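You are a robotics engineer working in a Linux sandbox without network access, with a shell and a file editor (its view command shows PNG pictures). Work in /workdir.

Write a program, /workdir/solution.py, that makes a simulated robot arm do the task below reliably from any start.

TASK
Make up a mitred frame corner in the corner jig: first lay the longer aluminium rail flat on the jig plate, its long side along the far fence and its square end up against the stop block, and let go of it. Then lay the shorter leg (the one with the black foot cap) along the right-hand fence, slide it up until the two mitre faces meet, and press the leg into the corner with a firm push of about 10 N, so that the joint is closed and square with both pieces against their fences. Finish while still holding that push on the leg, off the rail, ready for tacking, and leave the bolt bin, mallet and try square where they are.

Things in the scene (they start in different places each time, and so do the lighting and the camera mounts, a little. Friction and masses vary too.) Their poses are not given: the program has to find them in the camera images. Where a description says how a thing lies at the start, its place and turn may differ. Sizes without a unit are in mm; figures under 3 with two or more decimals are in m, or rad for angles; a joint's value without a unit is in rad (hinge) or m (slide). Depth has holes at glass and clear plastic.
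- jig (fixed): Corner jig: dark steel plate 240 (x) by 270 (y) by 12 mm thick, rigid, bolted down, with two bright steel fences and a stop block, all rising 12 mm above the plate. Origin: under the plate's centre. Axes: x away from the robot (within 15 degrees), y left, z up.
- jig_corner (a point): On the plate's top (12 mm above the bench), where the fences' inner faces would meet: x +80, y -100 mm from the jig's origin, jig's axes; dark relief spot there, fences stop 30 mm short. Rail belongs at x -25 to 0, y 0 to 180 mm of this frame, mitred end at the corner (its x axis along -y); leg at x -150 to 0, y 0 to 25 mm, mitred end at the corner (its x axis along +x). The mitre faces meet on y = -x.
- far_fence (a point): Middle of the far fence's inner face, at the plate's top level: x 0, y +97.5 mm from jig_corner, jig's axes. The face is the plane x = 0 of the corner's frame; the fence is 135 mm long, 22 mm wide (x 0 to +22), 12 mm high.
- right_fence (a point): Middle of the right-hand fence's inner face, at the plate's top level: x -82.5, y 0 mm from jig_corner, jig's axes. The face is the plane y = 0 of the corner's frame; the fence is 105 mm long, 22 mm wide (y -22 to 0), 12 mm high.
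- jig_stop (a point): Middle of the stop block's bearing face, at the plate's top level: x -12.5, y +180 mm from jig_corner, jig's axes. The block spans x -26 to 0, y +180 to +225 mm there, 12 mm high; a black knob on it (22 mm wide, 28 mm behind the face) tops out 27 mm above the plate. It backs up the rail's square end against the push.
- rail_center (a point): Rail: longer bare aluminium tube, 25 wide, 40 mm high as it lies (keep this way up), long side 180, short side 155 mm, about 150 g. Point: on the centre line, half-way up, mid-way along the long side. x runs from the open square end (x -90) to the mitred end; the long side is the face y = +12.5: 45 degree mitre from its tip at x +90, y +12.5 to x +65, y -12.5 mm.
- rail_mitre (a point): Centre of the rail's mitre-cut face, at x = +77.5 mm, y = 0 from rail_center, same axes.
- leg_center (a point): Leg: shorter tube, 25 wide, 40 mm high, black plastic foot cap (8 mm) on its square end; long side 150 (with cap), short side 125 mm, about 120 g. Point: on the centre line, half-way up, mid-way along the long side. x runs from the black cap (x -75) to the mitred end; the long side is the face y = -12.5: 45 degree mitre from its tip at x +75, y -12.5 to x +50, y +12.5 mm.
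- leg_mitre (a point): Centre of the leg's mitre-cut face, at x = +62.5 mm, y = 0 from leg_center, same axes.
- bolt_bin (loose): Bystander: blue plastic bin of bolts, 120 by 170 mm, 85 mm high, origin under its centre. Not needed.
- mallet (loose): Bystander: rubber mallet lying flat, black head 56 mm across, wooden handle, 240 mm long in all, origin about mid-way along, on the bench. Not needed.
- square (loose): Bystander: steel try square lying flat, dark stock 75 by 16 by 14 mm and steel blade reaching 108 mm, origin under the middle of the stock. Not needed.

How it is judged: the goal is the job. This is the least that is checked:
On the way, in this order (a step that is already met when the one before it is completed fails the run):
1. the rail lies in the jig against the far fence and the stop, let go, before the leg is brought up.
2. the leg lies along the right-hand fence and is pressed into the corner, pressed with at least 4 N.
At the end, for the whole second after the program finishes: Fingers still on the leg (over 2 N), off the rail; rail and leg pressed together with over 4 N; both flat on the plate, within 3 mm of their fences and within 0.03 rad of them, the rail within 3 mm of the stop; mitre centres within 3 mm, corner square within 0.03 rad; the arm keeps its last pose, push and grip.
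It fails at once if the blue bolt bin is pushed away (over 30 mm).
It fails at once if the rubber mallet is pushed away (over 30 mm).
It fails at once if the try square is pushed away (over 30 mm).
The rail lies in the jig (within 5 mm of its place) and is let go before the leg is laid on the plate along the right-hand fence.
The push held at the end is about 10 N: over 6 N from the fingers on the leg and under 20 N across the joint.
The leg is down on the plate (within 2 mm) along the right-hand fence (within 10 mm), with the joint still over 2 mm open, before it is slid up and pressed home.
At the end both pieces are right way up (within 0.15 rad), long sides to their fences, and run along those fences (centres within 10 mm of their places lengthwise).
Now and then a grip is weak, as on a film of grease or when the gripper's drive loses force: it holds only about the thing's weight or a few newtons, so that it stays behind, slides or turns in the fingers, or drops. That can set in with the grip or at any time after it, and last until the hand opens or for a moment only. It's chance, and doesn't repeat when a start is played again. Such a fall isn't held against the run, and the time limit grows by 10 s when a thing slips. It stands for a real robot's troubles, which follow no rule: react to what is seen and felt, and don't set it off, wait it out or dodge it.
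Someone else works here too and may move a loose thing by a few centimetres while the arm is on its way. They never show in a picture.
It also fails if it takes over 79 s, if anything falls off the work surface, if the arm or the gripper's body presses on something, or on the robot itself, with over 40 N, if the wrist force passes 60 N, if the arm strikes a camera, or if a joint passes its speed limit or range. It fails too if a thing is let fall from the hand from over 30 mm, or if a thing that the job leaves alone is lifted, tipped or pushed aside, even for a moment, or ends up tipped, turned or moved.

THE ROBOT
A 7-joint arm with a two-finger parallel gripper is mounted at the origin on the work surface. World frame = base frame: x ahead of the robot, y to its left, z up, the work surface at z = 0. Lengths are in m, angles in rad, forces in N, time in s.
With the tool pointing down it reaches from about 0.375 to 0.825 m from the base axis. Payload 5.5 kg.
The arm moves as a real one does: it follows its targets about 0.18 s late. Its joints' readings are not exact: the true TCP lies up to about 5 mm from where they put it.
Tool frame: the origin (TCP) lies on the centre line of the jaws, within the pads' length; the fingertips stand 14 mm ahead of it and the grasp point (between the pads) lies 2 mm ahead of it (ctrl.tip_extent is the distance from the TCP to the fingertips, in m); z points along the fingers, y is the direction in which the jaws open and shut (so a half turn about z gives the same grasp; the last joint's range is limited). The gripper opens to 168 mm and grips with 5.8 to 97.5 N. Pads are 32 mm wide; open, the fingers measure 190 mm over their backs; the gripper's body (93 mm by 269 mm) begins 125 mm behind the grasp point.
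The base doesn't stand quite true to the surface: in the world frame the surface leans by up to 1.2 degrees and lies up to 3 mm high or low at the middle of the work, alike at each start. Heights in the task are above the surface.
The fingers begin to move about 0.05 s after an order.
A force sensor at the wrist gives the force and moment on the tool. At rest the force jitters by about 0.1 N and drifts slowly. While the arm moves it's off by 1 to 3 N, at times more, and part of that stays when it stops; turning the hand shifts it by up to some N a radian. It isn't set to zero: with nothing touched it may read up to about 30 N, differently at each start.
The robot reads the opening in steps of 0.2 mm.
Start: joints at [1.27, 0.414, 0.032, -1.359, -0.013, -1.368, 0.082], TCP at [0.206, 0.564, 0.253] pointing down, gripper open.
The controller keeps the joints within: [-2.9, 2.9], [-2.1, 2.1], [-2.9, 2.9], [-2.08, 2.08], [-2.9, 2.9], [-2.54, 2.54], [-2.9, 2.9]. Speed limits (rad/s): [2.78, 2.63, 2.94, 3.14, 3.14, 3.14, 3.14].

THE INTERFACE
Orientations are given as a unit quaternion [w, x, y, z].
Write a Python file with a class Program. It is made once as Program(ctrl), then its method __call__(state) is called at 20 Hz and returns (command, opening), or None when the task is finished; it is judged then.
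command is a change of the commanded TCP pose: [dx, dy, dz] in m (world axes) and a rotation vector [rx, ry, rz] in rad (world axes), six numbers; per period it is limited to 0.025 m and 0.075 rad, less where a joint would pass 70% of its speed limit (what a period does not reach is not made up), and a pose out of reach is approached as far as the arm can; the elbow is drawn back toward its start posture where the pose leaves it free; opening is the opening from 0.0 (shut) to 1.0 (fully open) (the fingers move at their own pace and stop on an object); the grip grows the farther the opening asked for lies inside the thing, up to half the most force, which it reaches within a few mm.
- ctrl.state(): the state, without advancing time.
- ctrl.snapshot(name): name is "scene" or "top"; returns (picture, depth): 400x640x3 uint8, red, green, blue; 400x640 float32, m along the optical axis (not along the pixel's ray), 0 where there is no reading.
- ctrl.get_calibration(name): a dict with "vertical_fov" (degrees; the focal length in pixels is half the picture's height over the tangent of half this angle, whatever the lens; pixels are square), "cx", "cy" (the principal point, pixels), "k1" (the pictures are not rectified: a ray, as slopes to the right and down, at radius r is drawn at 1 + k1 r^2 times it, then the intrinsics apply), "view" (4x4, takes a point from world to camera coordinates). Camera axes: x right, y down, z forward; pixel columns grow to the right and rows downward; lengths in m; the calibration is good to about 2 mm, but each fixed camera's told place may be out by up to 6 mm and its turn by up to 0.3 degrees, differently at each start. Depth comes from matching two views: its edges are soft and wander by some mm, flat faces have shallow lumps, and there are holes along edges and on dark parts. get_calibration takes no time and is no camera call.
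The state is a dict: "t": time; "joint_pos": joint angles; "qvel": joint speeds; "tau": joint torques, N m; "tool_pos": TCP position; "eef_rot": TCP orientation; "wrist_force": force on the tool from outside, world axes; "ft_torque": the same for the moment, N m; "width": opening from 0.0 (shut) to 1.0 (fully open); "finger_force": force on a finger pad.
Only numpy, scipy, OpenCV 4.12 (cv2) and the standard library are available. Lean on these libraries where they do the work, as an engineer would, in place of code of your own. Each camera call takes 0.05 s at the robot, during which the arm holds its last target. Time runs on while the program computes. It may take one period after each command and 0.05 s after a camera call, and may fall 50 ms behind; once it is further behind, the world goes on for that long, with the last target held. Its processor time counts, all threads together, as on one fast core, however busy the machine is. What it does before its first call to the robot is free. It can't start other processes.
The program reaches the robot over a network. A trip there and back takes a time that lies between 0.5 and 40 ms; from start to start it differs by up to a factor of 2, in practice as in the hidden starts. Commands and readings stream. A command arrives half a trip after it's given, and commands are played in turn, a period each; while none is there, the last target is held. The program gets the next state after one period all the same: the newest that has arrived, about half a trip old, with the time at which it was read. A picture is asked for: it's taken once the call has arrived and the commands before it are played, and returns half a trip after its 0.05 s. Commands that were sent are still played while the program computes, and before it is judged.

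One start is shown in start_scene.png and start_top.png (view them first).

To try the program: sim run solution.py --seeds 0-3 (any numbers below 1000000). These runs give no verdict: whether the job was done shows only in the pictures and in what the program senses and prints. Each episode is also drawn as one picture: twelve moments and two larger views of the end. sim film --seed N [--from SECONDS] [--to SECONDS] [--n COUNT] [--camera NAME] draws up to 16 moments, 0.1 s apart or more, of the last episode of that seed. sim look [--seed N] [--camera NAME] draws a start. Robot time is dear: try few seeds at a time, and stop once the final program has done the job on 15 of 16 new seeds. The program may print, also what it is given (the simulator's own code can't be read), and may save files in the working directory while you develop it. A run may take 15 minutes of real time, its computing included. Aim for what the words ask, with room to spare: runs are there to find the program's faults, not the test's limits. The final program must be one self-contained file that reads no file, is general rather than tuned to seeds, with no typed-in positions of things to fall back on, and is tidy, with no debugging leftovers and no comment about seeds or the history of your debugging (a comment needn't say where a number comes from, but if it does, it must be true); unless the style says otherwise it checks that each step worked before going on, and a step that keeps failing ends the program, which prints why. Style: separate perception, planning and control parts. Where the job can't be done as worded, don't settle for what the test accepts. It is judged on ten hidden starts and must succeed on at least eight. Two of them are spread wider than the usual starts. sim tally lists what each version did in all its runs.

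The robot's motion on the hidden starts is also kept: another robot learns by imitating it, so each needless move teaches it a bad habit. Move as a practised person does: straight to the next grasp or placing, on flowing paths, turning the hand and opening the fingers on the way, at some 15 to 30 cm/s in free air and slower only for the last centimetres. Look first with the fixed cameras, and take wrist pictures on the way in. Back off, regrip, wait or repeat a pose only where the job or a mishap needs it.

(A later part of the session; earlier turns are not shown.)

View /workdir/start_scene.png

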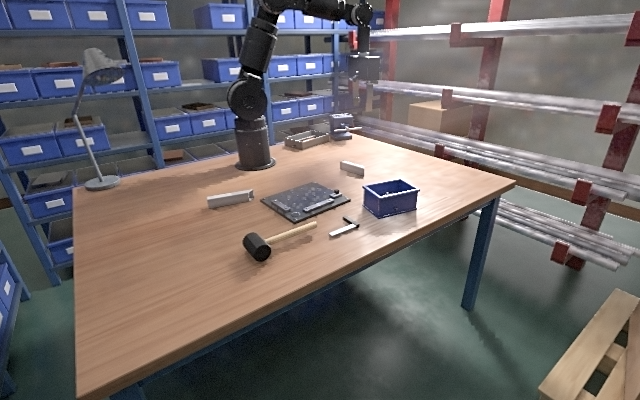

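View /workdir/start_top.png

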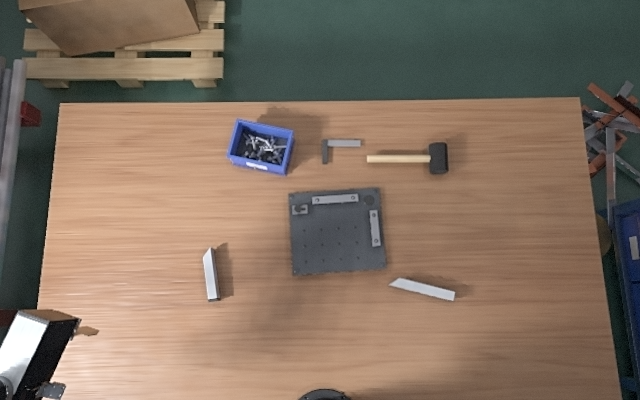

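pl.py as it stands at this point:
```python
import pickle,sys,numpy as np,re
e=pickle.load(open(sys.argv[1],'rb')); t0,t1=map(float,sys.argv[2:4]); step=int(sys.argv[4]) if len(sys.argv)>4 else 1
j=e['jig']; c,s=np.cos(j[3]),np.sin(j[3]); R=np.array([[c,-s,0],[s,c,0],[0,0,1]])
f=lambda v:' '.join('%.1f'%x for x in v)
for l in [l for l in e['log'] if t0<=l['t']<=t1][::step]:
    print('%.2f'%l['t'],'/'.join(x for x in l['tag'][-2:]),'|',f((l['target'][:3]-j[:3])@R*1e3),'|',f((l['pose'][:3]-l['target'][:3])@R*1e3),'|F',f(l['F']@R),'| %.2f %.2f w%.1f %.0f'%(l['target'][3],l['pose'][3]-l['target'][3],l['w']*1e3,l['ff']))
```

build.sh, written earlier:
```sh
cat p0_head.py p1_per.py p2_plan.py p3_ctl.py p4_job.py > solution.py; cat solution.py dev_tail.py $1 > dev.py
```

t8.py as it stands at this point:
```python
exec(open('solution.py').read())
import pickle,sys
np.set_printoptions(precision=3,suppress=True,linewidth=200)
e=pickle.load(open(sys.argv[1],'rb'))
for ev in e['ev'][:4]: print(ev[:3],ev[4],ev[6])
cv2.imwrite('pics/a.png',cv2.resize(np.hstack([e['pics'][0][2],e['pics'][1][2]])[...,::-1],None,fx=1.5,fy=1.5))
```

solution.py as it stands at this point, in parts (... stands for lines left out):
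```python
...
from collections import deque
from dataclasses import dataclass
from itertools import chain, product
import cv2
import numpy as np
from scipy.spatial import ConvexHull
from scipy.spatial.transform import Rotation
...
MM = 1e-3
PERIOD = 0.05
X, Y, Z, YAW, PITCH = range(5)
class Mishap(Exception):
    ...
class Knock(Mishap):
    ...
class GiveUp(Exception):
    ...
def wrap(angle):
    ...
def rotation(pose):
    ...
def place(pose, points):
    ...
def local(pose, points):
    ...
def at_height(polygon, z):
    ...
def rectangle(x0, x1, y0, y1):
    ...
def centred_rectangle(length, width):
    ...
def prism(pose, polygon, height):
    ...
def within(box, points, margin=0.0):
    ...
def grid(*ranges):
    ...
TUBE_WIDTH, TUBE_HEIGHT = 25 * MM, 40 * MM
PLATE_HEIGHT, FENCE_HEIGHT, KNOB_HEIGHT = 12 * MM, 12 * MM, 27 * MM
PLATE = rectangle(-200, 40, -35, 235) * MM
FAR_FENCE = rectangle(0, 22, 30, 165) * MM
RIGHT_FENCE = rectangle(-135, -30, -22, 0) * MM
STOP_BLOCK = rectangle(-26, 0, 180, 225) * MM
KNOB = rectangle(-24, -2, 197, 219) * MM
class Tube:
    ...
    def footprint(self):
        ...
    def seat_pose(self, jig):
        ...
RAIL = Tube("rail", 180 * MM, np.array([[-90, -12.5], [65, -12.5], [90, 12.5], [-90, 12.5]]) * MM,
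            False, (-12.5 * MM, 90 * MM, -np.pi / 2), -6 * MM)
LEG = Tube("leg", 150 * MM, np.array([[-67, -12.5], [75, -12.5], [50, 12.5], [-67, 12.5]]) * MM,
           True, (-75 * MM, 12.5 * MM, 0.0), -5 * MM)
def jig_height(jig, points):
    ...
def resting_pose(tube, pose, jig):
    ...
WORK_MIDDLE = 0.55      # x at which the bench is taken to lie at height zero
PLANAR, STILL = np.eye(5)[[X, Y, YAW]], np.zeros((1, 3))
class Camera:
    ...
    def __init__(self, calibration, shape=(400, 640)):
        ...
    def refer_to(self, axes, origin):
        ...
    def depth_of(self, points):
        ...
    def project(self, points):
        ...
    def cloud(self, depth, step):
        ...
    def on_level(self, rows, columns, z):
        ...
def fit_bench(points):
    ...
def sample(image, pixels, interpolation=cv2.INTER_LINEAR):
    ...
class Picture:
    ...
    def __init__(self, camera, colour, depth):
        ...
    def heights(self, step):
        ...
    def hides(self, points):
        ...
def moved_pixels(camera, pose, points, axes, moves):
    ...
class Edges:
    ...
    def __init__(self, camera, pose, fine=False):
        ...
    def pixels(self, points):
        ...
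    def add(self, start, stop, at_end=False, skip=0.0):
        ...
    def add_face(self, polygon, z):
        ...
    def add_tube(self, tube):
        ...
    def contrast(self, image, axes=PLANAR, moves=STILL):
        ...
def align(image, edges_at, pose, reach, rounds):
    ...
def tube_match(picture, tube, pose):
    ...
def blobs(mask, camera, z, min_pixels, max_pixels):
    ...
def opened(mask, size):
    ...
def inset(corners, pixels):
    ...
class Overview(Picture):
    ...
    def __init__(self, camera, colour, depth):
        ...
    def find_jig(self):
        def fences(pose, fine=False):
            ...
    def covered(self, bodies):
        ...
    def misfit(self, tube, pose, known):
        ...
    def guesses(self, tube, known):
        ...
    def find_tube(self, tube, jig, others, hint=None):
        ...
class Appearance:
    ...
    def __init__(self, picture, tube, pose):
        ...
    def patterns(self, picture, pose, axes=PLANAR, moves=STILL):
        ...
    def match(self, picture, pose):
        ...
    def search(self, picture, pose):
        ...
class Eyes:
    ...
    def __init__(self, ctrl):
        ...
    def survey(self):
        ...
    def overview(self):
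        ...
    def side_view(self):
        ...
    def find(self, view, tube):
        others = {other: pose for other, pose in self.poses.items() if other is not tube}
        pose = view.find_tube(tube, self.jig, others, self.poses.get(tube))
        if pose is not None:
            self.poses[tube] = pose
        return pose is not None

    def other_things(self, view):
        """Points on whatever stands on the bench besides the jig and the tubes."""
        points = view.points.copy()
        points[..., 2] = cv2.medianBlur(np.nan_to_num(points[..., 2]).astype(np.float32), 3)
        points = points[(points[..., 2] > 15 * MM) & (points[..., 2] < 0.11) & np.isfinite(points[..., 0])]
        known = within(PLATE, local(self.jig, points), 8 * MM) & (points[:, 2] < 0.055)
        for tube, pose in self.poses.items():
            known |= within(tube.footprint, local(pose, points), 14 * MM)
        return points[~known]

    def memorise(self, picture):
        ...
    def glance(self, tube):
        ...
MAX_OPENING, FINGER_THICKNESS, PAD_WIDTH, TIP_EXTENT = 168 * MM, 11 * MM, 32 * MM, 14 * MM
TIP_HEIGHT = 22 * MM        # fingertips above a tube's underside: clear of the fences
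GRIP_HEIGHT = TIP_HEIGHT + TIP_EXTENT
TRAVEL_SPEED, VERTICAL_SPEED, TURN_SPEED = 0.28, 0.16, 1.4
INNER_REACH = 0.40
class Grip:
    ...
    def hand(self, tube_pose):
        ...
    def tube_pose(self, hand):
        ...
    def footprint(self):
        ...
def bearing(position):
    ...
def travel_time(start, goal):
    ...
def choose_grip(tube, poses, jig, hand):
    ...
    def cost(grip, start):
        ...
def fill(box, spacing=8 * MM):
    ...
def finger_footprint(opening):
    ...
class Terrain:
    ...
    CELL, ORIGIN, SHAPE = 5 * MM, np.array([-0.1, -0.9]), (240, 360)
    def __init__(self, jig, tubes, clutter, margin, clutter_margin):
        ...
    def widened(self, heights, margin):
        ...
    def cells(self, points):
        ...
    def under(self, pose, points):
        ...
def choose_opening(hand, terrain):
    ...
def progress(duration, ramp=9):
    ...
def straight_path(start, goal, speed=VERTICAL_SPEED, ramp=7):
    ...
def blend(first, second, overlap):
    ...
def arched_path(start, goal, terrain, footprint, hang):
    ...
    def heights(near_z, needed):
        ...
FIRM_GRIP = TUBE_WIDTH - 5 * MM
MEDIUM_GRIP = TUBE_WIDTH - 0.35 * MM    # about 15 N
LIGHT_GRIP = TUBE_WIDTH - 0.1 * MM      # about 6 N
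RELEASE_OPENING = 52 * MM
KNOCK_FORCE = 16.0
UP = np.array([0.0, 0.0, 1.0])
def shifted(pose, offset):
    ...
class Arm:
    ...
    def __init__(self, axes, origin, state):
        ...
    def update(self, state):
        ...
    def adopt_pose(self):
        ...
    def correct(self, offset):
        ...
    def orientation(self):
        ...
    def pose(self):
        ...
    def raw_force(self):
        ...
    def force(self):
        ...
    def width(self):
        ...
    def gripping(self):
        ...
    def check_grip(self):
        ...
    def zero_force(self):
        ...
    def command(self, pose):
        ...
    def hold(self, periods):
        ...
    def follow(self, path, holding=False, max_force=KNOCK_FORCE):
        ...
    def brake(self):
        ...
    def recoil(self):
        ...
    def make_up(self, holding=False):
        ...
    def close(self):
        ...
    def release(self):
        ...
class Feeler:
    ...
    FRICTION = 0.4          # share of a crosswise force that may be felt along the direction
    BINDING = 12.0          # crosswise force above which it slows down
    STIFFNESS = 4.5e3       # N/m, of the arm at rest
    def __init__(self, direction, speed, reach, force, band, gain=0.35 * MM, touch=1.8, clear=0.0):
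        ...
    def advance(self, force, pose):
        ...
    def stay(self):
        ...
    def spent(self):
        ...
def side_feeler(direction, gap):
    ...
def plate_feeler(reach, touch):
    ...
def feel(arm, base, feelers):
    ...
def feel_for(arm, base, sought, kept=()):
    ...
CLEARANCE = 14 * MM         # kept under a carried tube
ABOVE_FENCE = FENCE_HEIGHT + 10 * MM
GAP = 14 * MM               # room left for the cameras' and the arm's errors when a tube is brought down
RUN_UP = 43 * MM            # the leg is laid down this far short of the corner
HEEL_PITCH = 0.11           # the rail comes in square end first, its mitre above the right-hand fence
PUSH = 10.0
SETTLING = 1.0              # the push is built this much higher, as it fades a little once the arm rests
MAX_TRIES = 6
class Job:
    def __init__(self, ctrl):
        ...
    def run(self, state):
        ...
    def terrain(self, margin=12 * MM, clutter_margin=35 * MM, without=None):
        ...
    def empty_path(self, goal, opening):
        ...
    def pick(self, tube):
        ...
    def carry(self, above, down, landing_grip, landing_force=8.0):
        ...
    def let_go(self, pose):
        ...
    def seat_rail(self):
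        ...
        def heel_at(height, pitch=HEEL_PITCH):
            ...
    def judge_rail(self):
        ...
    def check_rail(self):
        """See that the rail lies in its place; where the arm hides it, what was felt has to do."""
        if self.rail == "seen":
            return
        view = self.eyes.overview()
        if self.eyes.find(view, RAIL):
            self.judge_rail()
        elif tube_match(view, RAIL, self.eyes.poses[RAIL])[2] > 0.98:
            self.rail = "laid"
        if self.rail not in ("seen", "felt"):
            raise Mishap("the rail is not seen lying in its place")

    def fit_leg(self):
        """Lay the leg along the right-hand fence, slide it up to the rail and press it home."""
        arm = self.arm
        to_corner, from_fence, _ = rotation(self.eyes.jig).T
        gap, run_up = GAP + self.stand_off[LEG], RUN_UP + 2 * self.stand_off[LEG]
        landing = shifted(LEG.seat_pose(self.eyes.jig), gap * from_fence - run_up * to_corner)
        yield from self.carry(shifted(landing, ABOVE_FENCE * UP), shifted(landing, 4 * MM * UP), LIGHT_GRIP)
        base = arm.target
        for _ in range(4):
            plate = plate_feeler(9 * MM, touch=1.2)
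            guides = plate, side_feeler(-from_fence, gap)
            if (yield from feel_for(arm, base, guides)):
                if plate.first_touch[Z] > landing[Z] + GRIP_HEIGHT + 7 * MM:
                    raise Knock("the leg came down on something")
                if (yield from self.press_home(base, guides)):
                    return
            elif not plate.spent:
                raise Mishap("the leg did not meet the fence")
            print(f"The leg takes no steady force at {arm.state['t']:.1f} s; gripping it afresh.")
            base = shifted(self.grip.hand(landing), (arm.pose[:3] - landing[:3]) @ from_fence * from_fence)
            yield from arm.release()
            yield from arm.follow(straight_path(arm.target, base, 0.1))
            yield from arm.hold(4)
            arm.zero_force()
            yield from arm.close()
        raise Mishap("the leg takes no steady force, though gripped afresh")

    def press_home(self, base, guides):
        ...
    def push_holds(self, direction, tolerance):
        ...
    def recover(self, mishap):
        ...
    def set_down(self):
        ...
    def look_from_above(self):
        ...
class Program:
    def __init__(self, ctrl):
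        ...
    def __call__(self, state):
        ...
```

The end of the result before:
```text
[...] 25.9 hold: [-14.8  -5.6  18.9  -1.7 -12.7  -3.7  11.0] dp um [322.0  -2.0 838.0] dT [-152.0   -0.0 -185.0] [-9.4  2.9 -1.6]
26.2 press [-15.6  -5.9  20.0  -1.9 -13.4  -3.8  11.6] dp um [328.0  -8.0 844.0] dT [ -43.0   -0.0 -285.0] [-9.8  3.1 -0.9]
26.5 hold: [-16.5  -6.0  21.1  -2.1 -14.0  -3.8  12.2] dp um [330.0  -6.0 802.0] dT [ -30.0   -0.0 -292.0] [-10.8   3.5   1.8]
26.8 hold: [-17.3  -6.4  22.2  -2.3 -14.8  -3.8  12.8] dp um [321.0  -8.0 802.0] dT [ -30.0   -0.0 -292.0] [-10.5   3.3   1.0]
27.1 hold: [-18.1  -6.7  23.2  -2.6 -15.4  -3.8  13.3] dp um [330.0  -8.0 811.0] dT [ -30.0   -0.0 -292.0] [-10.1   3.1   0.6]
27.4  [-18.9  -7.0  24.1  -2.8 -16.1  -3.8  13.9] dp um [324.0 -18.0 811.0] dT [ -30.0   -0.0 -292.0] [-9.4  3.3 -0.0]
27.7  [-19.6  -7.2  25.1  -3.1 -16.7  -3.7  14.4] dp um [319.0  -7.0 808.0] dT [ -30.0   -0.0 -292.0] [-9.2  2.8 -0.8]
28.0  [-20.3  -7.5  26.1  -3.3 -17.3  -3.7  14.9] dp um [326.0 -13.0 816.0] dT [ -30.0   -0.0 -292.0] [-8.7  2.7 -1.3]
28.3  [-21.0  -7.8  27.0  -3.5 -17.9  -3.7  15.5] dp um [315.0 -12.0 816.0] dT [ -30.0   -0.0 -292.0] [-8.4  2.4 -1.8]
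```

```bash
cd /workdir; sh build.sh; python3 -m pyflakes solution.py; awk 'length>120' solution.py; sed -n '/^# Control/,$p' solution.py | sed -n '1,14p;226,345p'
```

```text
# Control. Motions are generators that yield one command per period.
# ----------------------------------------------------------------------------

# Openings asked for. The arm is very stiff, so a lighter grip, in which the
# tube can give, is what limits the force where the tube meets bench or plate.
FIRM_GRIP = TUBE_WIDTH - 5 * MM
MEDIUM_GRIP = TUBE_WIDTH - 0.35 * MM    # about 15 N
LIGHT_GRIP = TUBE_WIDTH - 0.1 * MM      # about 6 N
RELEASE_OPENING = 52 * MM
KNOCK_FORCE = 16.0
UP = np.array([0.0, 0.0, 1.0])


def shifted(pose, offset):
    for _ in range(120):
        yield feel(arm, base, (*sought, *kept))
        missing = [feeler for feeler in missing if feeler.contact < 3]
        if not missing or any(feeler.spent for feeler in missing):
            break
    return not missing


# ----------------------------------------------------------------------------
# The job
# ----------------------------------------------------------------------------

CLEARANCE = 14 * MM         # kept under a carried tube
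ABOVE_FENCE = FENCE_HEIGHT + 10 * MM
GAP = 14 * MM               # room left for the cameras' and the arm's errors when a tube is brought down
RUN_UP = 43 * MM            # the leg is laid down this far short of the corner
HEEL_PITCH = 0.11           # the rail comes in square end first, its mitre above the right-hand fence
PUSH = 10.0
SETTLING = 1.0              # the push is built this much higher, as it fades a little once the arm rests
MAX_TRIES = 6


class Job:
    def __init__(self, ctrl):
        self.eyes = Eyes(ctrl)
        self.arm = None
        self.grip = None            # set while a tube is in the hand
        self.picked_at = None
        self.rail = "loose"         # then "laid", "felt" if it met fence, stop and plate, and "seen" in place
        self.stand_off = {RAIL: 0.0, LEG: 0.0}      # extra room left once a tube has not gone in

    def run(self, state):
        self.eyes.survey()
        self.arm = Arm(self.eyes.bench_axes, self.eyes.bench_origin, state)
        trouble = None
        for _ in range(MAX_TRIES):
            try:
                if trouble is not None:
                    yield from self.recover(trouble)
                if self.rail == "loose":
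                    yield from self.pick(RAIL)
                    yield from self.seat_rail()
                yield from self.pick(LEG)
                yield from self.fit_leg()
                print(f"Done: holding a push of {-self.arm.force @ rotation(self.eyes.jig)[:, X]:.1f} N on the leg.")
                return
            except Mishap as mishap:
                trouble = mishap
                print(f"Mishap at {self.arm.state['t']:.1f} s: {trouble}.")
        raise GiveUp(f"{MAX_TRIES} tries failed; in the last, {trouble}")

    def terrain(self, margin=12 * MM, clutter_margin=35 * MM, without=None):
        tubes = {tube: pose for tube, pose in self.eyes.poses.items() if tube is not without}
        return Terrain(self.eyes.jig, tubes, self.eyes.clutter, margin, clutter_margin)

    def empty_path(self, goal, opening):
        return arched_path(self.arm.target, goal, self.terrain(), finger_footprint(opening), TIP_EXTENT + 25 * MM)

    def pick(self, tube):
        """Go to a tube and grip it, looking again on the way down in case it has been moved."""
        arm, eyes = self.arm, self.eyes
        if self.grip is not None:
            return
        for look_again in (True, False):
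            grip = choose_grip(tube, eyes.poses, eyes.jig, arm.target)
            goal = grip.hand(eyes.poses[tube])
            opening = choose_opening(goal, self.terrain(8 * MM, 8 * MM, without=tube))
            path = self.empty_path(goal, opening)
            clear = np.flatnonzero(path[:, Z] > goal[Z] + TUBE_HEIGHT - TIP_HEIGHT + 14 * MM)
            first, last = (clear[0], clear[-1] + 1) if len(clear) else (0, 0)
            yield from arm.follow(path[:first])
            arm.opening = opening
            yield from arm.follow(path[first:last])
            if not (look_again and last > first + 8 and eyes.glance(tube)):
                yield from arm.follow(path[last:])
                break
        if tube is LEG:
            self.check_rail()
        yield from arm.make_up()
        yield from arm.close()
        self.grip, self.picked_at = grip, eyes.poses.pop(tube)

    def carry(self, above, down, landing_grip, landing_force=8.0):
        """Carry the tube to a pose above the jig and on, more slowly, down to another."""
        arm, grip = self.arm, self.grip
        path = arched_path(arm.target, grip.hand(above), self.terrain(), grip.footprint, GRIP_HEIGHT + CLEARANCE)
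        descent = straight_path(path[-1], grip.hand(down), 0.045)
        path = blend(path, descent, 4)
        lifted, landing = 5, len(path) - len(descent)
        yield from arm.follow(path[:lifted], holding=True)
        arm.opening = FIRM_GRIP
        yield from arm.follow(path[lifted:landing], holding=True)
        arm.opening = landing_grip
        yield from arm.follow(path[landing:], holding=True, max_force=landing_force)
        yield from arm.make_up(holding=True)
        arm.zero_force()

    def let_go(self, pose):
        yield from self.arm.release()
        self.eyes.poses[self.grip.tube], self.grip = pose, None

    def seat_rail(self):
        """Bring the rail to the far fence and the stop by touch, lay it flat and let go."""
        arm = self.arm
        to_fence, to_stop, _ = rotation(self.eyes.jig).T
        seat = RAIL.seat_pose(self.eyes.jig)
        # A camera's error along the rail and that at the stop add up the more the rail is turned.
        fence_gap = GAP + self.stand_off[RAIL]
        stop_gap = fence_gap + (2 + 10 * abs(np.sin((seat[YAW] - self.picked_at[YAW]) / 2))) * MM

        def heel_at(height, pitch=HEEL_PITCH):
            rise = height + RAIL.length / 2 * np.sin(pitch)
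            return shifted(seat, rise * UP - fence_gap * to_fence - stop_gap * to_stop) - [0, 0, 0, 0, pitch]

        yield from self.carry(heel_at(ABOVE_FENCE), heel_at(5 * MM), MEDIUM_GRIP)
        base = arm.target
        fence = side_feeler(to_fence, fence_gap)
        guides = fence, side_feeler(to_stop, stop_gap)
        met_both = yield from feel_for(arm, base, guides)
        if fence.first_touch is None:
```

```bash
cd /workdir; md5sum solution.py; sim run solution.py --seeds 112-115 | sed 's/(forces smoothed.*limit)//' | grep -v -E 'printed:'; sim run solution.py --seeds 116-119 | sed 's/(forces smoothed.*limit)//' | grep -v -E 'printed:'
```

```text
eacfb4d11cdbc50d3aa55c194ea8818d  solution.py
seed 112: ran (21.25 s)
  peaks : {'wrist_N': 20.23, 'joint_speed': 0.29}
    Done: holding a push of 9.8 N on the leg.
seed 113: ran (24.19 s)
  peaks : {'wrist_N': 20.15, 'joint_speed': 0.53}
    Done: holding a push of 9.9 N on the leg.
seed 114: ran (24.14 s)
  peaks : {'wrist_N': 29.68, 'joint_speed': 0.45}
    Done: holding a push of 9.9 N on the leg.
seed 115: ran (28.59 s)
  peaks : {'wrist_N': 19.14, 'joint_speed': 0.41}
    Done: holding a push of 11.3 N on the leg.
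seed 112 drawn, picture: /workdir/pics/film_106_112.png
seed 113 drawn, picture: /workdir/pics/film_106_113.png
seed 114 drawn, picture: /workdir/pics/film_106_114.png
seed 115 drawn, picture: /workdir/pics/film_106_115.png
4 run
seed 116: ran (23.12 s)
  peaks : {'wrist_N': 20.9, 'joint_speed': 0.54}
    Done: holding a push of 10.2 N on the leg.
seed 117: ran (30.47 s)
  peaks : {'wrist_N': 19.64, 'joint_speed': 0.32}; upsets: ['rail was moved 29 mm at 3.4 s']
    Done: holding a push of 10.1 N on the leg.
seed 118: ran (29.05 s)
  peaks : {'wrist_N': 16.55, 'joint_speed': 0.36}; upsets: ['rail was moved 15 mm at 3.3 s']
    Mishap at 13.0 s: the rail is not seen lying in its place.
    Done: holding a push of 10.7 N on the leg.
seed 119: ran (23.69 s)
  peaks : {'wrist_N': 33.49, 'joint_speed': 0.49}; upsets: ['rail was moved 27 mm at 1.4 s']
    Done: holding a push of 9.9 N on the leg.
seed 116 drawn, picture: /workdir/pics/film_110_116.png
seed 117 drawn, picture: /workdir/pics/film_110_117.png
seed 118 drawn, picture: /workdir/pics/film_110_118.png
seed 119 drawn, picture: /workdir/pics/film_110_119.png
4 run
```

```bash
cd /workdir; mv data/run_* old/; sim run dev.py --seeds 118 | grep -v -E ' 0.[0-2]. find|drawn|^1 run|printed' | sed 's/(forces smoothed.*limit)//'; python3 pl.py data/run_* 7.5 11.5 3; python3 - <<'E'
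import pickle,cv2,numpy as np,glob
e=pickle.load(open(glob.glob('data/run_*')[0],'rb'))
t=[p for p in e['pics'] if p[0]=='top']
cv2.imwrite('pics/a.png',cv2.resize(np.hstack([t[1][2][100:330,180:480],t[2][2][100:330,180:480]])[...,::-1],None,fx=3,fy=3,interpolation=cv2.INTER_CUBIC))
E
```

View /workdir/pics/a.png

```text
seed 118: ran (32.48 s, 0.05 s of it while the program computed)
  peaks : {'wrist_N': 15.78, 'joint_speed': 0.36}; upsets: ['rail was moved 15 mm at 3.3 s']
    3.88 glance rail True [-13.4   6.3   0.0   0.0   0.0]
    12.61 glance leg False
    13.08 find rail True [  552.2    92.8    12.0 -1708.6     0.0] vs seat [5.7 0.8 0.0] 0.007
    Mishap at 13.0 s: the rail is not seen lying in its place.
    15.26 find rail True [  552.9   100.0    12.0 -1721.8     0.0] vs seat [-1.5  0.5  0.0] -0.006
    15.26 find leg True [ 558.4  292.4    0.0 2924.1    0.0] vs seat [ 40.8 270.3 -12.0] 3.069
    17.12 glance leg False
    Done: holding a push of 10.4 N on the leg.
    END 27.68
    31.10 find rail True [  552.7    98.9    12.0 -1719.6     0.0] vs seat [-0.5  0.4  0.0] -0.004
    31.10 find leg True [ 477.8   31.5   12.0 -149.5    0.0] vs seat [-1.4  0.4  0.0] -0.005
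    after end: F min [-10.7   3.6   5.7] max [-10.2   4.1   6.6] ff 0.0
    /workdir/data/run_2163585_25899.pkl
7.53 seat_rail:1030/feel_for:913 | -25.8 77.1 50.0 | -0.4 -2.3 3.3 |F -0.1 0.1 -0.4 | 1.43 -0.00 w25.1 15
7.67 seat_rail:1030/feel_for:913 | -23.7 81.5 50.0 | -3.9 -6.6 0.3 |F 0.0 0.0 0.5 | 1.43 0.00 w25.1 15
7.83 seat_rail:1030/feel_for:913 | -21.6 84.7 50.0 | -4.5 -6.4 -0.3 |F 0.3 0.5 0.3 | 1.43 0.00 w25.1 15
7.97 seat_rail:1030/feel_for:913 | -19.5 87.0 50.0 | -2.0 -2.8 0.2 |F 0.5 0.6 0.4 | 1.43 0.00 w25.1 15
8.12 seat_rail:1030/feel_for:913 | -17.4 89.1 50.0 | -2.8 -2.7 0.2 |F -0.1 0.3 0.3 | 1.43 0.00 w25.1 15
8.28 seat_rail:1030/feel_for:913 | -15.3 91.2 50.0 | -3.0 -3.0 0.4 |F 0.2 0.4 0.1 | 1.43 -0.00 w25.1 15
8.43 seat_rail:1030/feel_for:913 | -13.2 93.3 50.0 | -3.1 -3.1 0.5 |F -0.2 0.1 0.0 | 1.43 -0.00 w25.1 15
8.57 seat_rail:1030/feel_for:913 | -11.1 95.4 50.0 | -3.2 -3.1 0.5 |F 0.5 -0.9 0.7 | 1.43 -0.00 w25.1 15
8.72 seat_rail:1030/feel_for:913 | -9.0 93.1 50.0 | -4.0 -0.6 0.5 |F -1.9 -8.1 1.9 | 1.43 -0.00 w25.1 15
8.88 seat_rail:1030/feel_for:913 | -6.9 93.1 50.0 | -3.9 -0.6 0.3 |F -1.1 -4.7 0.7 | 1.43 -0.00 w25.1 15
9.03 seat_rail:1030/feel_for:913 | -4.8 93.1 50.0 | -3.6 -0.7 0.5 |F -1.1 -5.5 0.6 | 1.43 -0.00 w25.1 15
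9.18 seat_rail:1030/feel_for:913 | -6.4 93.1 50.0 | -0.9 -0.7 0.3 |F -6.7 -4.5 3.1 | 1.43 -0.00 w24.9 15
9.32 run:953/seat_rail:1035 | -6.4 93.0 49.7 | -1.0 -0.7 0.2 |F -0.5 -1.4 0.0 | 1.43 -0.00 w25.1 15
9.47 run:953/seat_rail:1035 | -6.3 92.1 46.9 | -1.4 0.2 3.4 |F 0.4 -3.6 1.0 | 1.43 0.00 w25.1 5
9.62 run:953/seat_rail:1035 | -6.1 90.4 42.5 | -1.1 3.2 6.7 |F -3.3 -11.8 5.9 | 1.43 0.00 w25.1 7
9.78 run:953/seat_rail:1035 | -5.9 89.1 38.9 | -1.5 3.8 5.3 |F -4.5 -0.7 2.9 | 1.43 0.00 w25.1 7
9.93 run:953/seat_rail:1035 | -6.0 89.0 38.0 | -1.4 1.2 2.4 |F -7.0 1.2 3.2 | 1.43 0.00 w25.1 8
10.07 seat_rail:1036/feel_for:913 | -6.1 89.2 36.9 | -1.3 -0.7 1.3 |F -7.6 -0.5 3.9 | 1.43 -0.00 w25.1 8
10.22 seat_rail:1036/feel_for:913 | -6.2 89.5 35.9 | -1.2 0.7 1.5 |F -7.6 -2.0 3.1 | 1.43 0.00 w25.1 9
10.38 seat_rail:1036/feel_for:913 | -6.4 89.9 34.8 | -0.9 0.6 2.5 |F -11.0 0.9 3.1 | 1.43 -0.00 w25.1 9
10.53 seat_rail:1036/feel_for:913 | -6.7 90.4 33.8 | -0.6 0.1 3.4 |F -11.6 -1.4 5.3 | 1.43 -0.00 w25.1 9
10.68 seat_rail:1036/feel_for:913 | -7.0 91.0 34.3 | -0.4 -0.6 2.0 |F -10.2 -3.2 9.2 | 1.43 -0.00 w25.1 9
10.82 release:841/hold:777 | -7.1 91.4 34.4 | -0.5 -0.7 1.1 |F -8.0 -3.4 12.7 | 1.43 -0.00 w25.1 6
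10.97 pick:982/follow:792 | -12.0 91.4 34.7 | 0.3 0.2 1.0 |F 0.4 0.2 1.6 | 1.43 -0.00 w33.8 0
11.12 pick:982/follow:792 | -12.0 91.4 43.7 | -0.2 0.4 -8.4 |F -0.2 0.0 1.0 | 1.43 0.00 w50.9 0
11.28 pick:984/follow:792 | -12.1 92.3 65.2 | 0.5 -0.4 -28.8 |F 0.8 0.5 -0.0 | 1.43 -0.01 w51.9 0
11.43 pick:984/follow:792 | -13.0 102.9 79.5 | 0.1 -11.5 -29.7 |F 0.3 -0.2 0.0 | 1.52 -0.09 w59.2 0
```

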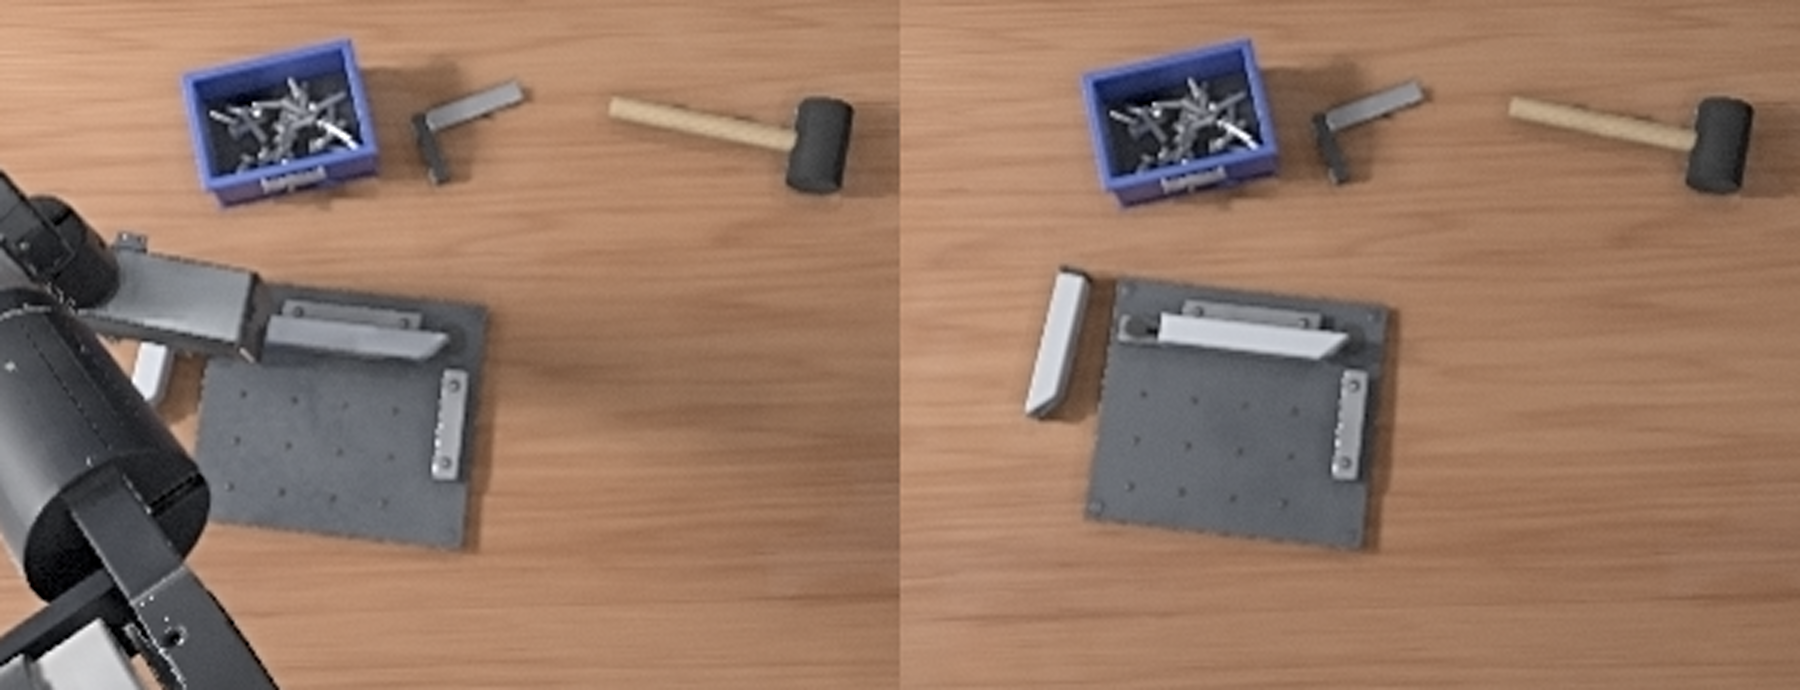

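```bash
cd /workdir; cat > t14.py <<'E'
exec(open('solution.py').read())
import pickle,glob
np.set_printoptions(precision=2,suppress=True,linewidth=200)
for fn in sorted(glob.glob('old/run_21[4-6]*')+glob.glob('data/run*')):
    e=pickle.load(open(fn,'rb')); cam=Camera(e['cal']['top']); cam.refer_to(e['axes'],e['origin']); j=e['jig']; seat=RAIL.seat_pose(j)
    ks=[ev for ev in e['ev'] if ev[1]=='find' and ev[2]=='rail' and ev[0]>2 and ev[0]<len(e['pics'])]
    for ev in ks[:1]+(ks[1:] if '2157169' in fn or '2151429' in fn else []):
        p=e['pics'][ev[0]]; v=Overview(cam,p[2],p[3].astype(np.float32))
        rim=place(seat,fill(centred_rectangle(.21,.055))+[0,0,.04]); f=v.find_tube(RAIL,j,{},seat)
        d=sample(v.depth,cam.project(rim)[None],cv2.INTER_NEAREST)
        top=np.median(sample(v.metal,cam.project(place(seat,fill(centred_rectangle(.12,.01))+[0,0,.04]))[None]))/v.wood_blue
        print(fn[-17:],ev[0],'hid %.3f holes %.2f'%(v.hides(rim).mean(),(d==0).mean()),np.array(tube_match(v,RAIL,seat)),'top %.2f'%top,None if f is None else local(seat,f[:3])*1e3)
E
python3 t14.py
```

```text
2163585_25899.pkl 4 hid 0.107 holes 0.04 [0.79 0.85 0.83] top 1.48 [5.67 0.82 0.  ]
2146462_11906.pkl 7 hid 0.000 holes 0.04 [0.93 0.8  1.  ] top 1.91 [-0.95  1.83  0.  ]
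2146505_11903.pkl 8 hid 0.000 holes 0.02 [0.91 0.87 1.  ] top 2.03 [-1.26  1.41  0.  ]
2146605_11901.pkl 6 hid 0.000 holes 0.00 [0.89 0.9  1.  ] top 1.91 [-0.72  0.47  0.  ]
2146648_11904.pkl 5 hid 0.000 holes 0.00 [-0.03  0.    1.  ] top 0.87 [ -49.67 -108.56    0.  ]
2148357_18328.pkl 4 hid 0.000 holes 0.02 [0.93 0.9  1.  ] top 1.77 [-1.33 -0.41  0.  ]
2148363_18332.pkl 4 hid 0.000 holes 0.01 [0.94 0.94 1.  ] top 2.03 [-1.09  0.47  0.  ]
2148370_18329.pkl 4 hid 0.000 holes 0.00 [0.91 0.92 1.  ] top 1.82 [-0.65  0.71  0.  ]
2148385_18330.pkl 4 hid 0.000 holes 0.02 [0.93 0.84 1.  ] top 1.91 [-1.24  0.92  0.  ]
2149121_21514.pkl 4 hid 0.085 holes 0.09 [0.89 0.73 1.  ] top 1.84 [-1.28  0.74  0.  ]
2149129_21512.pkl 4 hid 0.000 holes 0.00 [0.92 0.85 1.  ] top 1.94 [-0.71  0.49  0.  ]
2149137_21511.pkl 4 hid 0.000 holes 0.01 [0.91 0.91 1.  ] top 1.82 [-0.65  0.71  0.  ]
2149194_21513.pkl 4 hid 0.000 holes 0.03 [0.93 0.84 1.  ] top 1.90 [-1.24  0.92  0.  ]
2151065_28900.pkl 4 hid 0.000 holes 0.01 [0.93 0.83 1.  ] top 1.90 [-1.51  0.68  0.  ]
2151219_29927.pkl 4 hid 0.000 holes 0.05 [0.84 0.79 1.  ] top 1.88 [-0.87  0.78  0.  ]
2151429_30918.pkl 3 hid 0.000 holes 0.00 [-0.02 -0.2   1.  ] top 1.06 [-251.08  -42.25  -12.  ]
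2151429_30918.pkl 5 hid 0.000 holes 0.00 [-0.02 -0.21  1.  ] top 1.09 [ -46.  -102.2    0. ]
2151429_30918.pkl 8 hid 0.000 holes 0.05 [0.86 0.78 1.  ] top 1.89 [-0.9   0.77  0.  ]
2151429_30918.pkl 9 hid 0.000 holes 0.01 [0.86 0.41 1.  ] top 1.85 None
2153328_31864.pkl 4 hid 0.000 holes 0.02 [0.86 0.78 1.  ] top 1.89 [-0.9   0.77  0.  ]
2153499_32525.pkl 4 hid 0.000 holes 0.00 [0.79 0.74 1.  ] top 1.37 [-0.61  0.05  0.  ]
n_2153657_929.pkl 4 hid 0.000 holes 0.02 [0.94 0.88 1.  ] top 1.91 [-1.33  0.07  0.  ]
_2154681_1729.pkl 3 hid 0.000 holes 0.00 [-0.05 -0.02  1.  ] top 0.87 [377.68 -57.19 -12.  ]
_2154807_2539.pkl 4 hid 0.000 holes 0.00 [0.89 0.89 1.  ] top 1.94 [-1.26  0.98  0.  ]
_2157169_3931.pkl 6 hid 0.000 holes 0.02 [0.89 0.92 1.  ] top 1.61 [-0.43  0.86  0.  ]
_2157169_3931.pkl 7 hid 0.000 holes 0.00 [0.17 0.24 1.  ] top 1.01 None
_2157169_3931.pkl 8 hid 0.000 holes 0.00 [0.24 0.31 1.  ] top 1.21 None
_2158316_7785.pkl 4 hid 0.000 holes 0.01 [0.95 0.9  1.  ] top 1.67 [-1.05 -0.24  0.  ]
_2158565_8652.pkl 4 hid 0.000 holes 0.00 [0.83 0.76 1.  ] top 1.64 [-0.77  0.26  0.  ]
2159679_12354.pkl 4 hid 0.000 holes 0.00 [0.96 0.93 1.  ] top 2.01 [-1.01  0.11  0.  ]
2160561_15899.pkl 4 hid 0.000 holes 0.01 [0.85 0.8  1.  ] top 1.93 [-0.33  0.72  0.  ]
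2160788_16564.pkl 4 hid 0.000 holes 0.02 [0.91 0.9  1.  ] top 1.72 [-0.47  1.02  0.  ]
2162023_17338.pkl 4 hid 0.000 holes 0.01 [0.85 0.8  1.  ] top 1.93 [-0.33  0.72  0.  ]
2162225_17999.pkl 4 hid 0.000 holes 0.02 [0.91 0.9  1.  ] top 1.72 [-0.47  0.74  0.  ]
2162415_18662.pkl 4 hid 0.000 holes 0.02 [0.95 0.9  1.  ] top 1.67 [-0.99 -0.23  0.  ]
```

```bash
cd /workdir; python3 - <<'E'
p=open('p4_job.py').read()
a=p.index("        if self.rail == \"seen\":\n            return\n        view"); b=p.index("    def fit_leg(")
p=p[:a]+'''        if self.rail == "seen":
            return
        in_place = self.eyes.lies_at(RAIL, RAIL.seat_pose(self.eyes.jig))
        if in_place:
            self.rail = "seen"
        elif in_place is False or self.rail != "felt":
            raise Mishap("the rail is not seen lying in its place")

'''+p[b:]
open('p4_job.py','w').write(p)
p=open('p1_per.py').read()
p=p.replace('''    def other_things(self, view):''','''    def lies_at(self, tube, pose):
        """Whether the top camera shows a tube at this pose, or None if too much is hidden to tell."""
        sides, ends, unhidden = tube_match(Picture(self.top, *self.ctrl.snapshot("top")), tube, pose)
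        if min(sides, ends) > 0.55 and unhidden > 0.5:
            return True
        return False if unhidden > 0.98 else None

    def other_things(self, view):''')
open('p1_per.py','w').write(p)
E
sh build.sh; python3 -m pyflakes solution.py; awk 'length>120' solution.py; md5sum solution.py
for r in 120-123 124-127; do sim run solution.py --seeds $r | sed 's/(forces smoothed.*limit)//' | grep -v -E 'printed:'; done
```

```text
881bfa49938f888c1a165e846cc1bb3a  solution.py
seed 120: ran (27.7 s)
  peaks : {'wrist_N': 23.45, 'joint_speed': 0.45}
    Done: holding a push of 9.8 N on the leg.
seed 121: ran (28.2 s)
  peaks : {'wrist_N': 21.11, 'joint_speed': 0.28}; upsets: ['rail was moved 15 mm at 3.3 s']
    Done: holding a push of 10.1 N on the leg.
seed 122: ran (21.86 s)
  peaks : {'wrist_N': 17.11, 'joint_speed': 0.37}; upsets: ['rail was moved 25 mm at 1.5 s']
    Done: holding a push of 10.1 N on the leg.
seed 123: ran (30.09 s)
  peaks : {'wrist_N': 16.37, 'joint_speed': 0.52}; upsets: ['rail was moved 18 mm at 2.8 s']
    Done: holding a push of 10.1 N on the leg.
seed 120 drawn, picture: /workdir/pics/film_115_120.png
seed 121 drawn, picture: /workdir/pics/film_115_121.png
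seed 122 drawn, picture: /workdir/pics/film_115_122.png
seed 123 drawn, picture: /workdir/pics/film_115_123.png
4 run
seed 124: ran (21.83 s)
  peaks : {'wrist_N': 21.65, 'joint_speed': 0.35}
    Done: holding a push of 10.3 N on the leg.
seed 125: ran (29.07 s)
  peaks : {'wrist_N': 17.59, 'joint_speed': 0.35}; upsets: ['rail was moved 32 mm at 3.2 s']
    Done: holding a push of 10.1 N on the leg.
seed 126: ran (24.48 s)
  peaks : {'wrist_N': 20.23, 'joint_speed': 0.5}; upsets: ['rail was moved 18 mm at 1.5 s']
    Done: holding a push of 11.3 N on the leg.
seed 127: ran (20.53 s)
  peaks : {'wrist_N': 19.23, 'joint_speed': 0.37}
    Done: holding a push of 11.2 N on the leg.
seed 124 drawn, picture: /workdir/pics/film_119_124.png
seed 125 drawn, picture: /workdir/pics/film_119_125.png
seed 126 drawn, picture: /workdir/pics/film_119_126.png
seed 127 drawn, picture: /workdir/pics/film_119_127.png
4 run
```

```bash
cd /workdir; for r in 128-131 132-135; do sim run solution.py --seeds $r | sed 's/(forces smoothed.*limit)//' | grep -v -E 'printed:|drawn'; done; sim tally | tail -4; python3 - <<'E'
import cv2,glob,numpy as np
T=[]
for s in range(120,136):
    im=cv2.imread(glob.glob('pics/film_*_%d.png'%s)[0]); a=im[675:,600:]
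    c=cv2.resize(a[165:305,170:400],None,fx=2,fy=2,interpolation=cv2.INTER_CUBIC); cv2.putText(c,str(s),(5,20),0,.7,(0,255,255),2); T.append(c)
cv2.imwrite('pics/a.png',np.vstack([np.hstack(T[i:i+4]) for i in range(0,16,4)]))
E
```

View /workdir/pics/a.png

```text
seed 128: ran (22.01 s)
  peaks : {'wrist_N': 20.45, 'joint_speed': 0.41}
    Done: holding a push of 11.5 N on the leg.
seed 129: ran (29.43 s)
  peaks : {'wrist_N': 19.92, 'joint_speed': 0.55}
    Done: holding a push of 11.6 N on the leg.
seed 130: ran (35.99 s)
  peaks : {'wrist_N': 31.08, 'joint_speed': 0.47}; upsets: ['rail was moved 34 mm at 1.5 s']
    Mishap at 8.7 s: the rail did not meet the fence.
    Done: holding a push of 10.0 N on the leg.
seed 131: ran (20.56 s)
  peaks : {'wrist_N': 19.3, 'joint_speed': 0.33}
    Done: holding a push of 10.1 N on the leg.
4 run
seed 132: ran (21.46 s)
  peaks : {'wrist_N': 15.81, 'joint_speed': 0.51}
    Done: holding a push of 10.5 N on the leg.
seed 133: ran (27.78 s)
  peaks : {'wrist_N': 32.72, 'joint_speed': 0.33}; upsets: ['rail was moved 21 mm at 2.8 s']
    Done: holding a push of 10.2 N on the leg.
seed 134: ran (25.68 s)
  peaks : {'wrist_N': 21.34, 'joint_speed': 0.54}; upsets: ['rail was moved 31 mm at 1.5 s']
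    Done: holding a push of 9.9 N on the leg.
seed 135: ran (21.2 s)
  peaks : {'wrist_N': 24.69, 'joint_speed': 0.35}
    Done: holding a push of 9.5 N on the leg.
4 run
version 21, dev.py: 2 runs, on seeds 108,110; peak wrist force 59 N, highest fall 0 mm, largest shift of a thing to be left alone 0 mm
version 22, dev.py: 4 runs, on seeds 100,108,110,118; peak wrist force 33 N, highest fall 0 mm, largest shift of a thing to be left alone 0 mm
version 23, solution.py: 8 runs, on seeds 112-119; peak wrist force 34 N, highest fall 0 mm, largest shift of a thing to be left alone 0 mm
version 24, solution.py as it stands: 16 runs, on seeds 120-135; peak wrist force 33 N, highest fall 0 mm, largest shift of a thing to be left alone 0 mm
```

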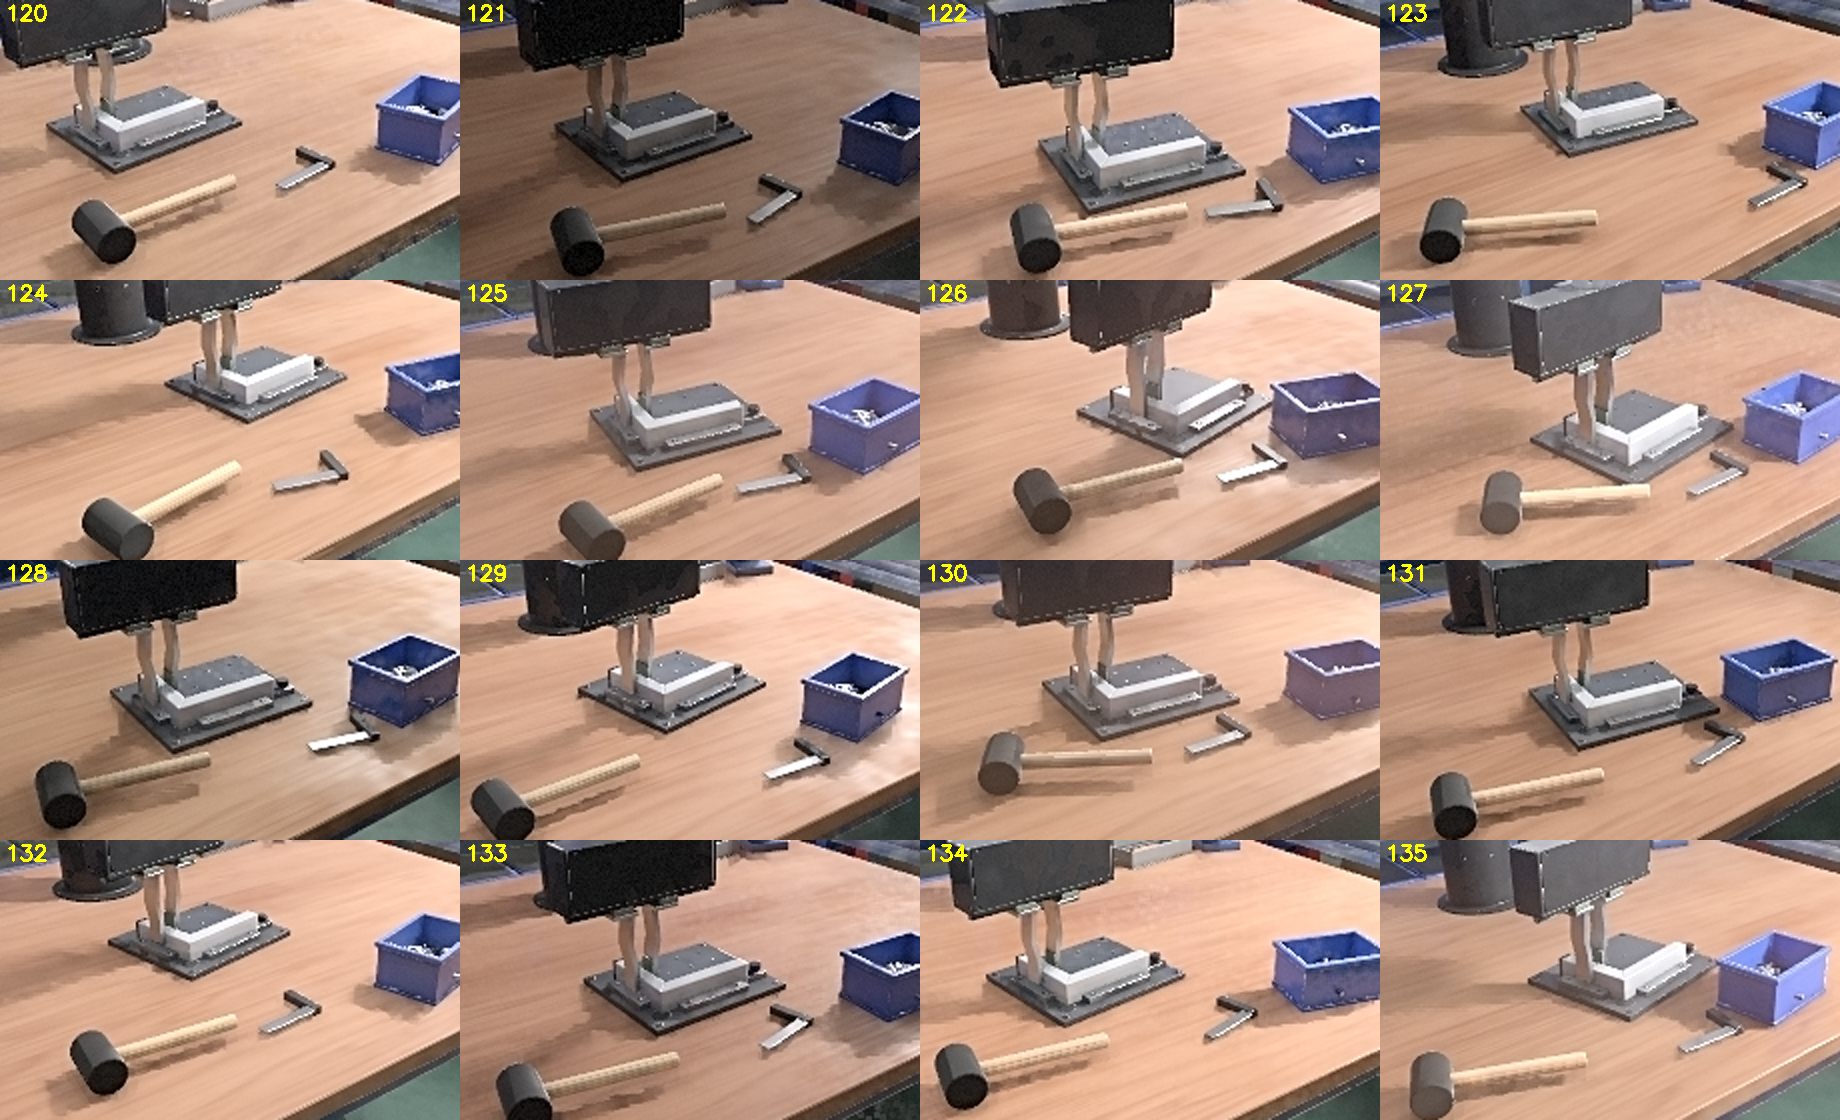

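```bash
cd /workdir; sim film --seed 130 --from 1.2 --to 11 --n 12; md5sum solution.py; grep -n -i -E 'seed|debug|TODO|open\(|pickle' solution.py; wc -l solution.py
```

```text
picture: /workdir/pics/part_2_130.png
881bfa49938f888c1a165e846cc1bb3a  solution.py
1190 solution.py
```

View /workdir/pics/part_2_130.png

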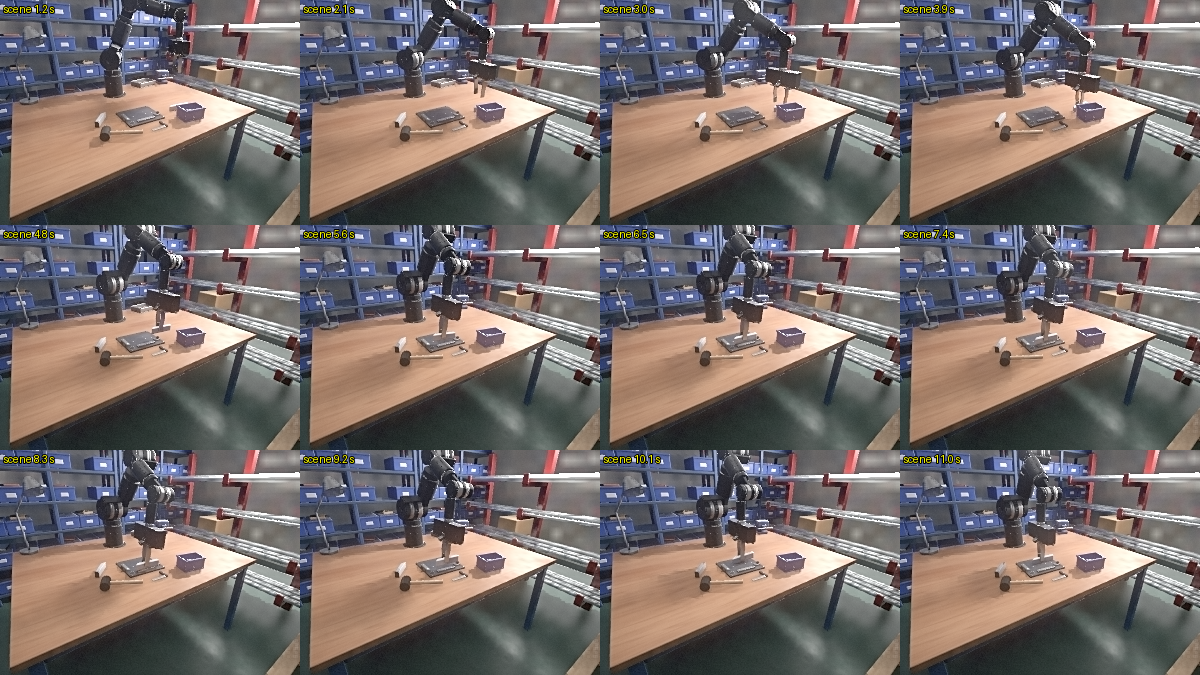

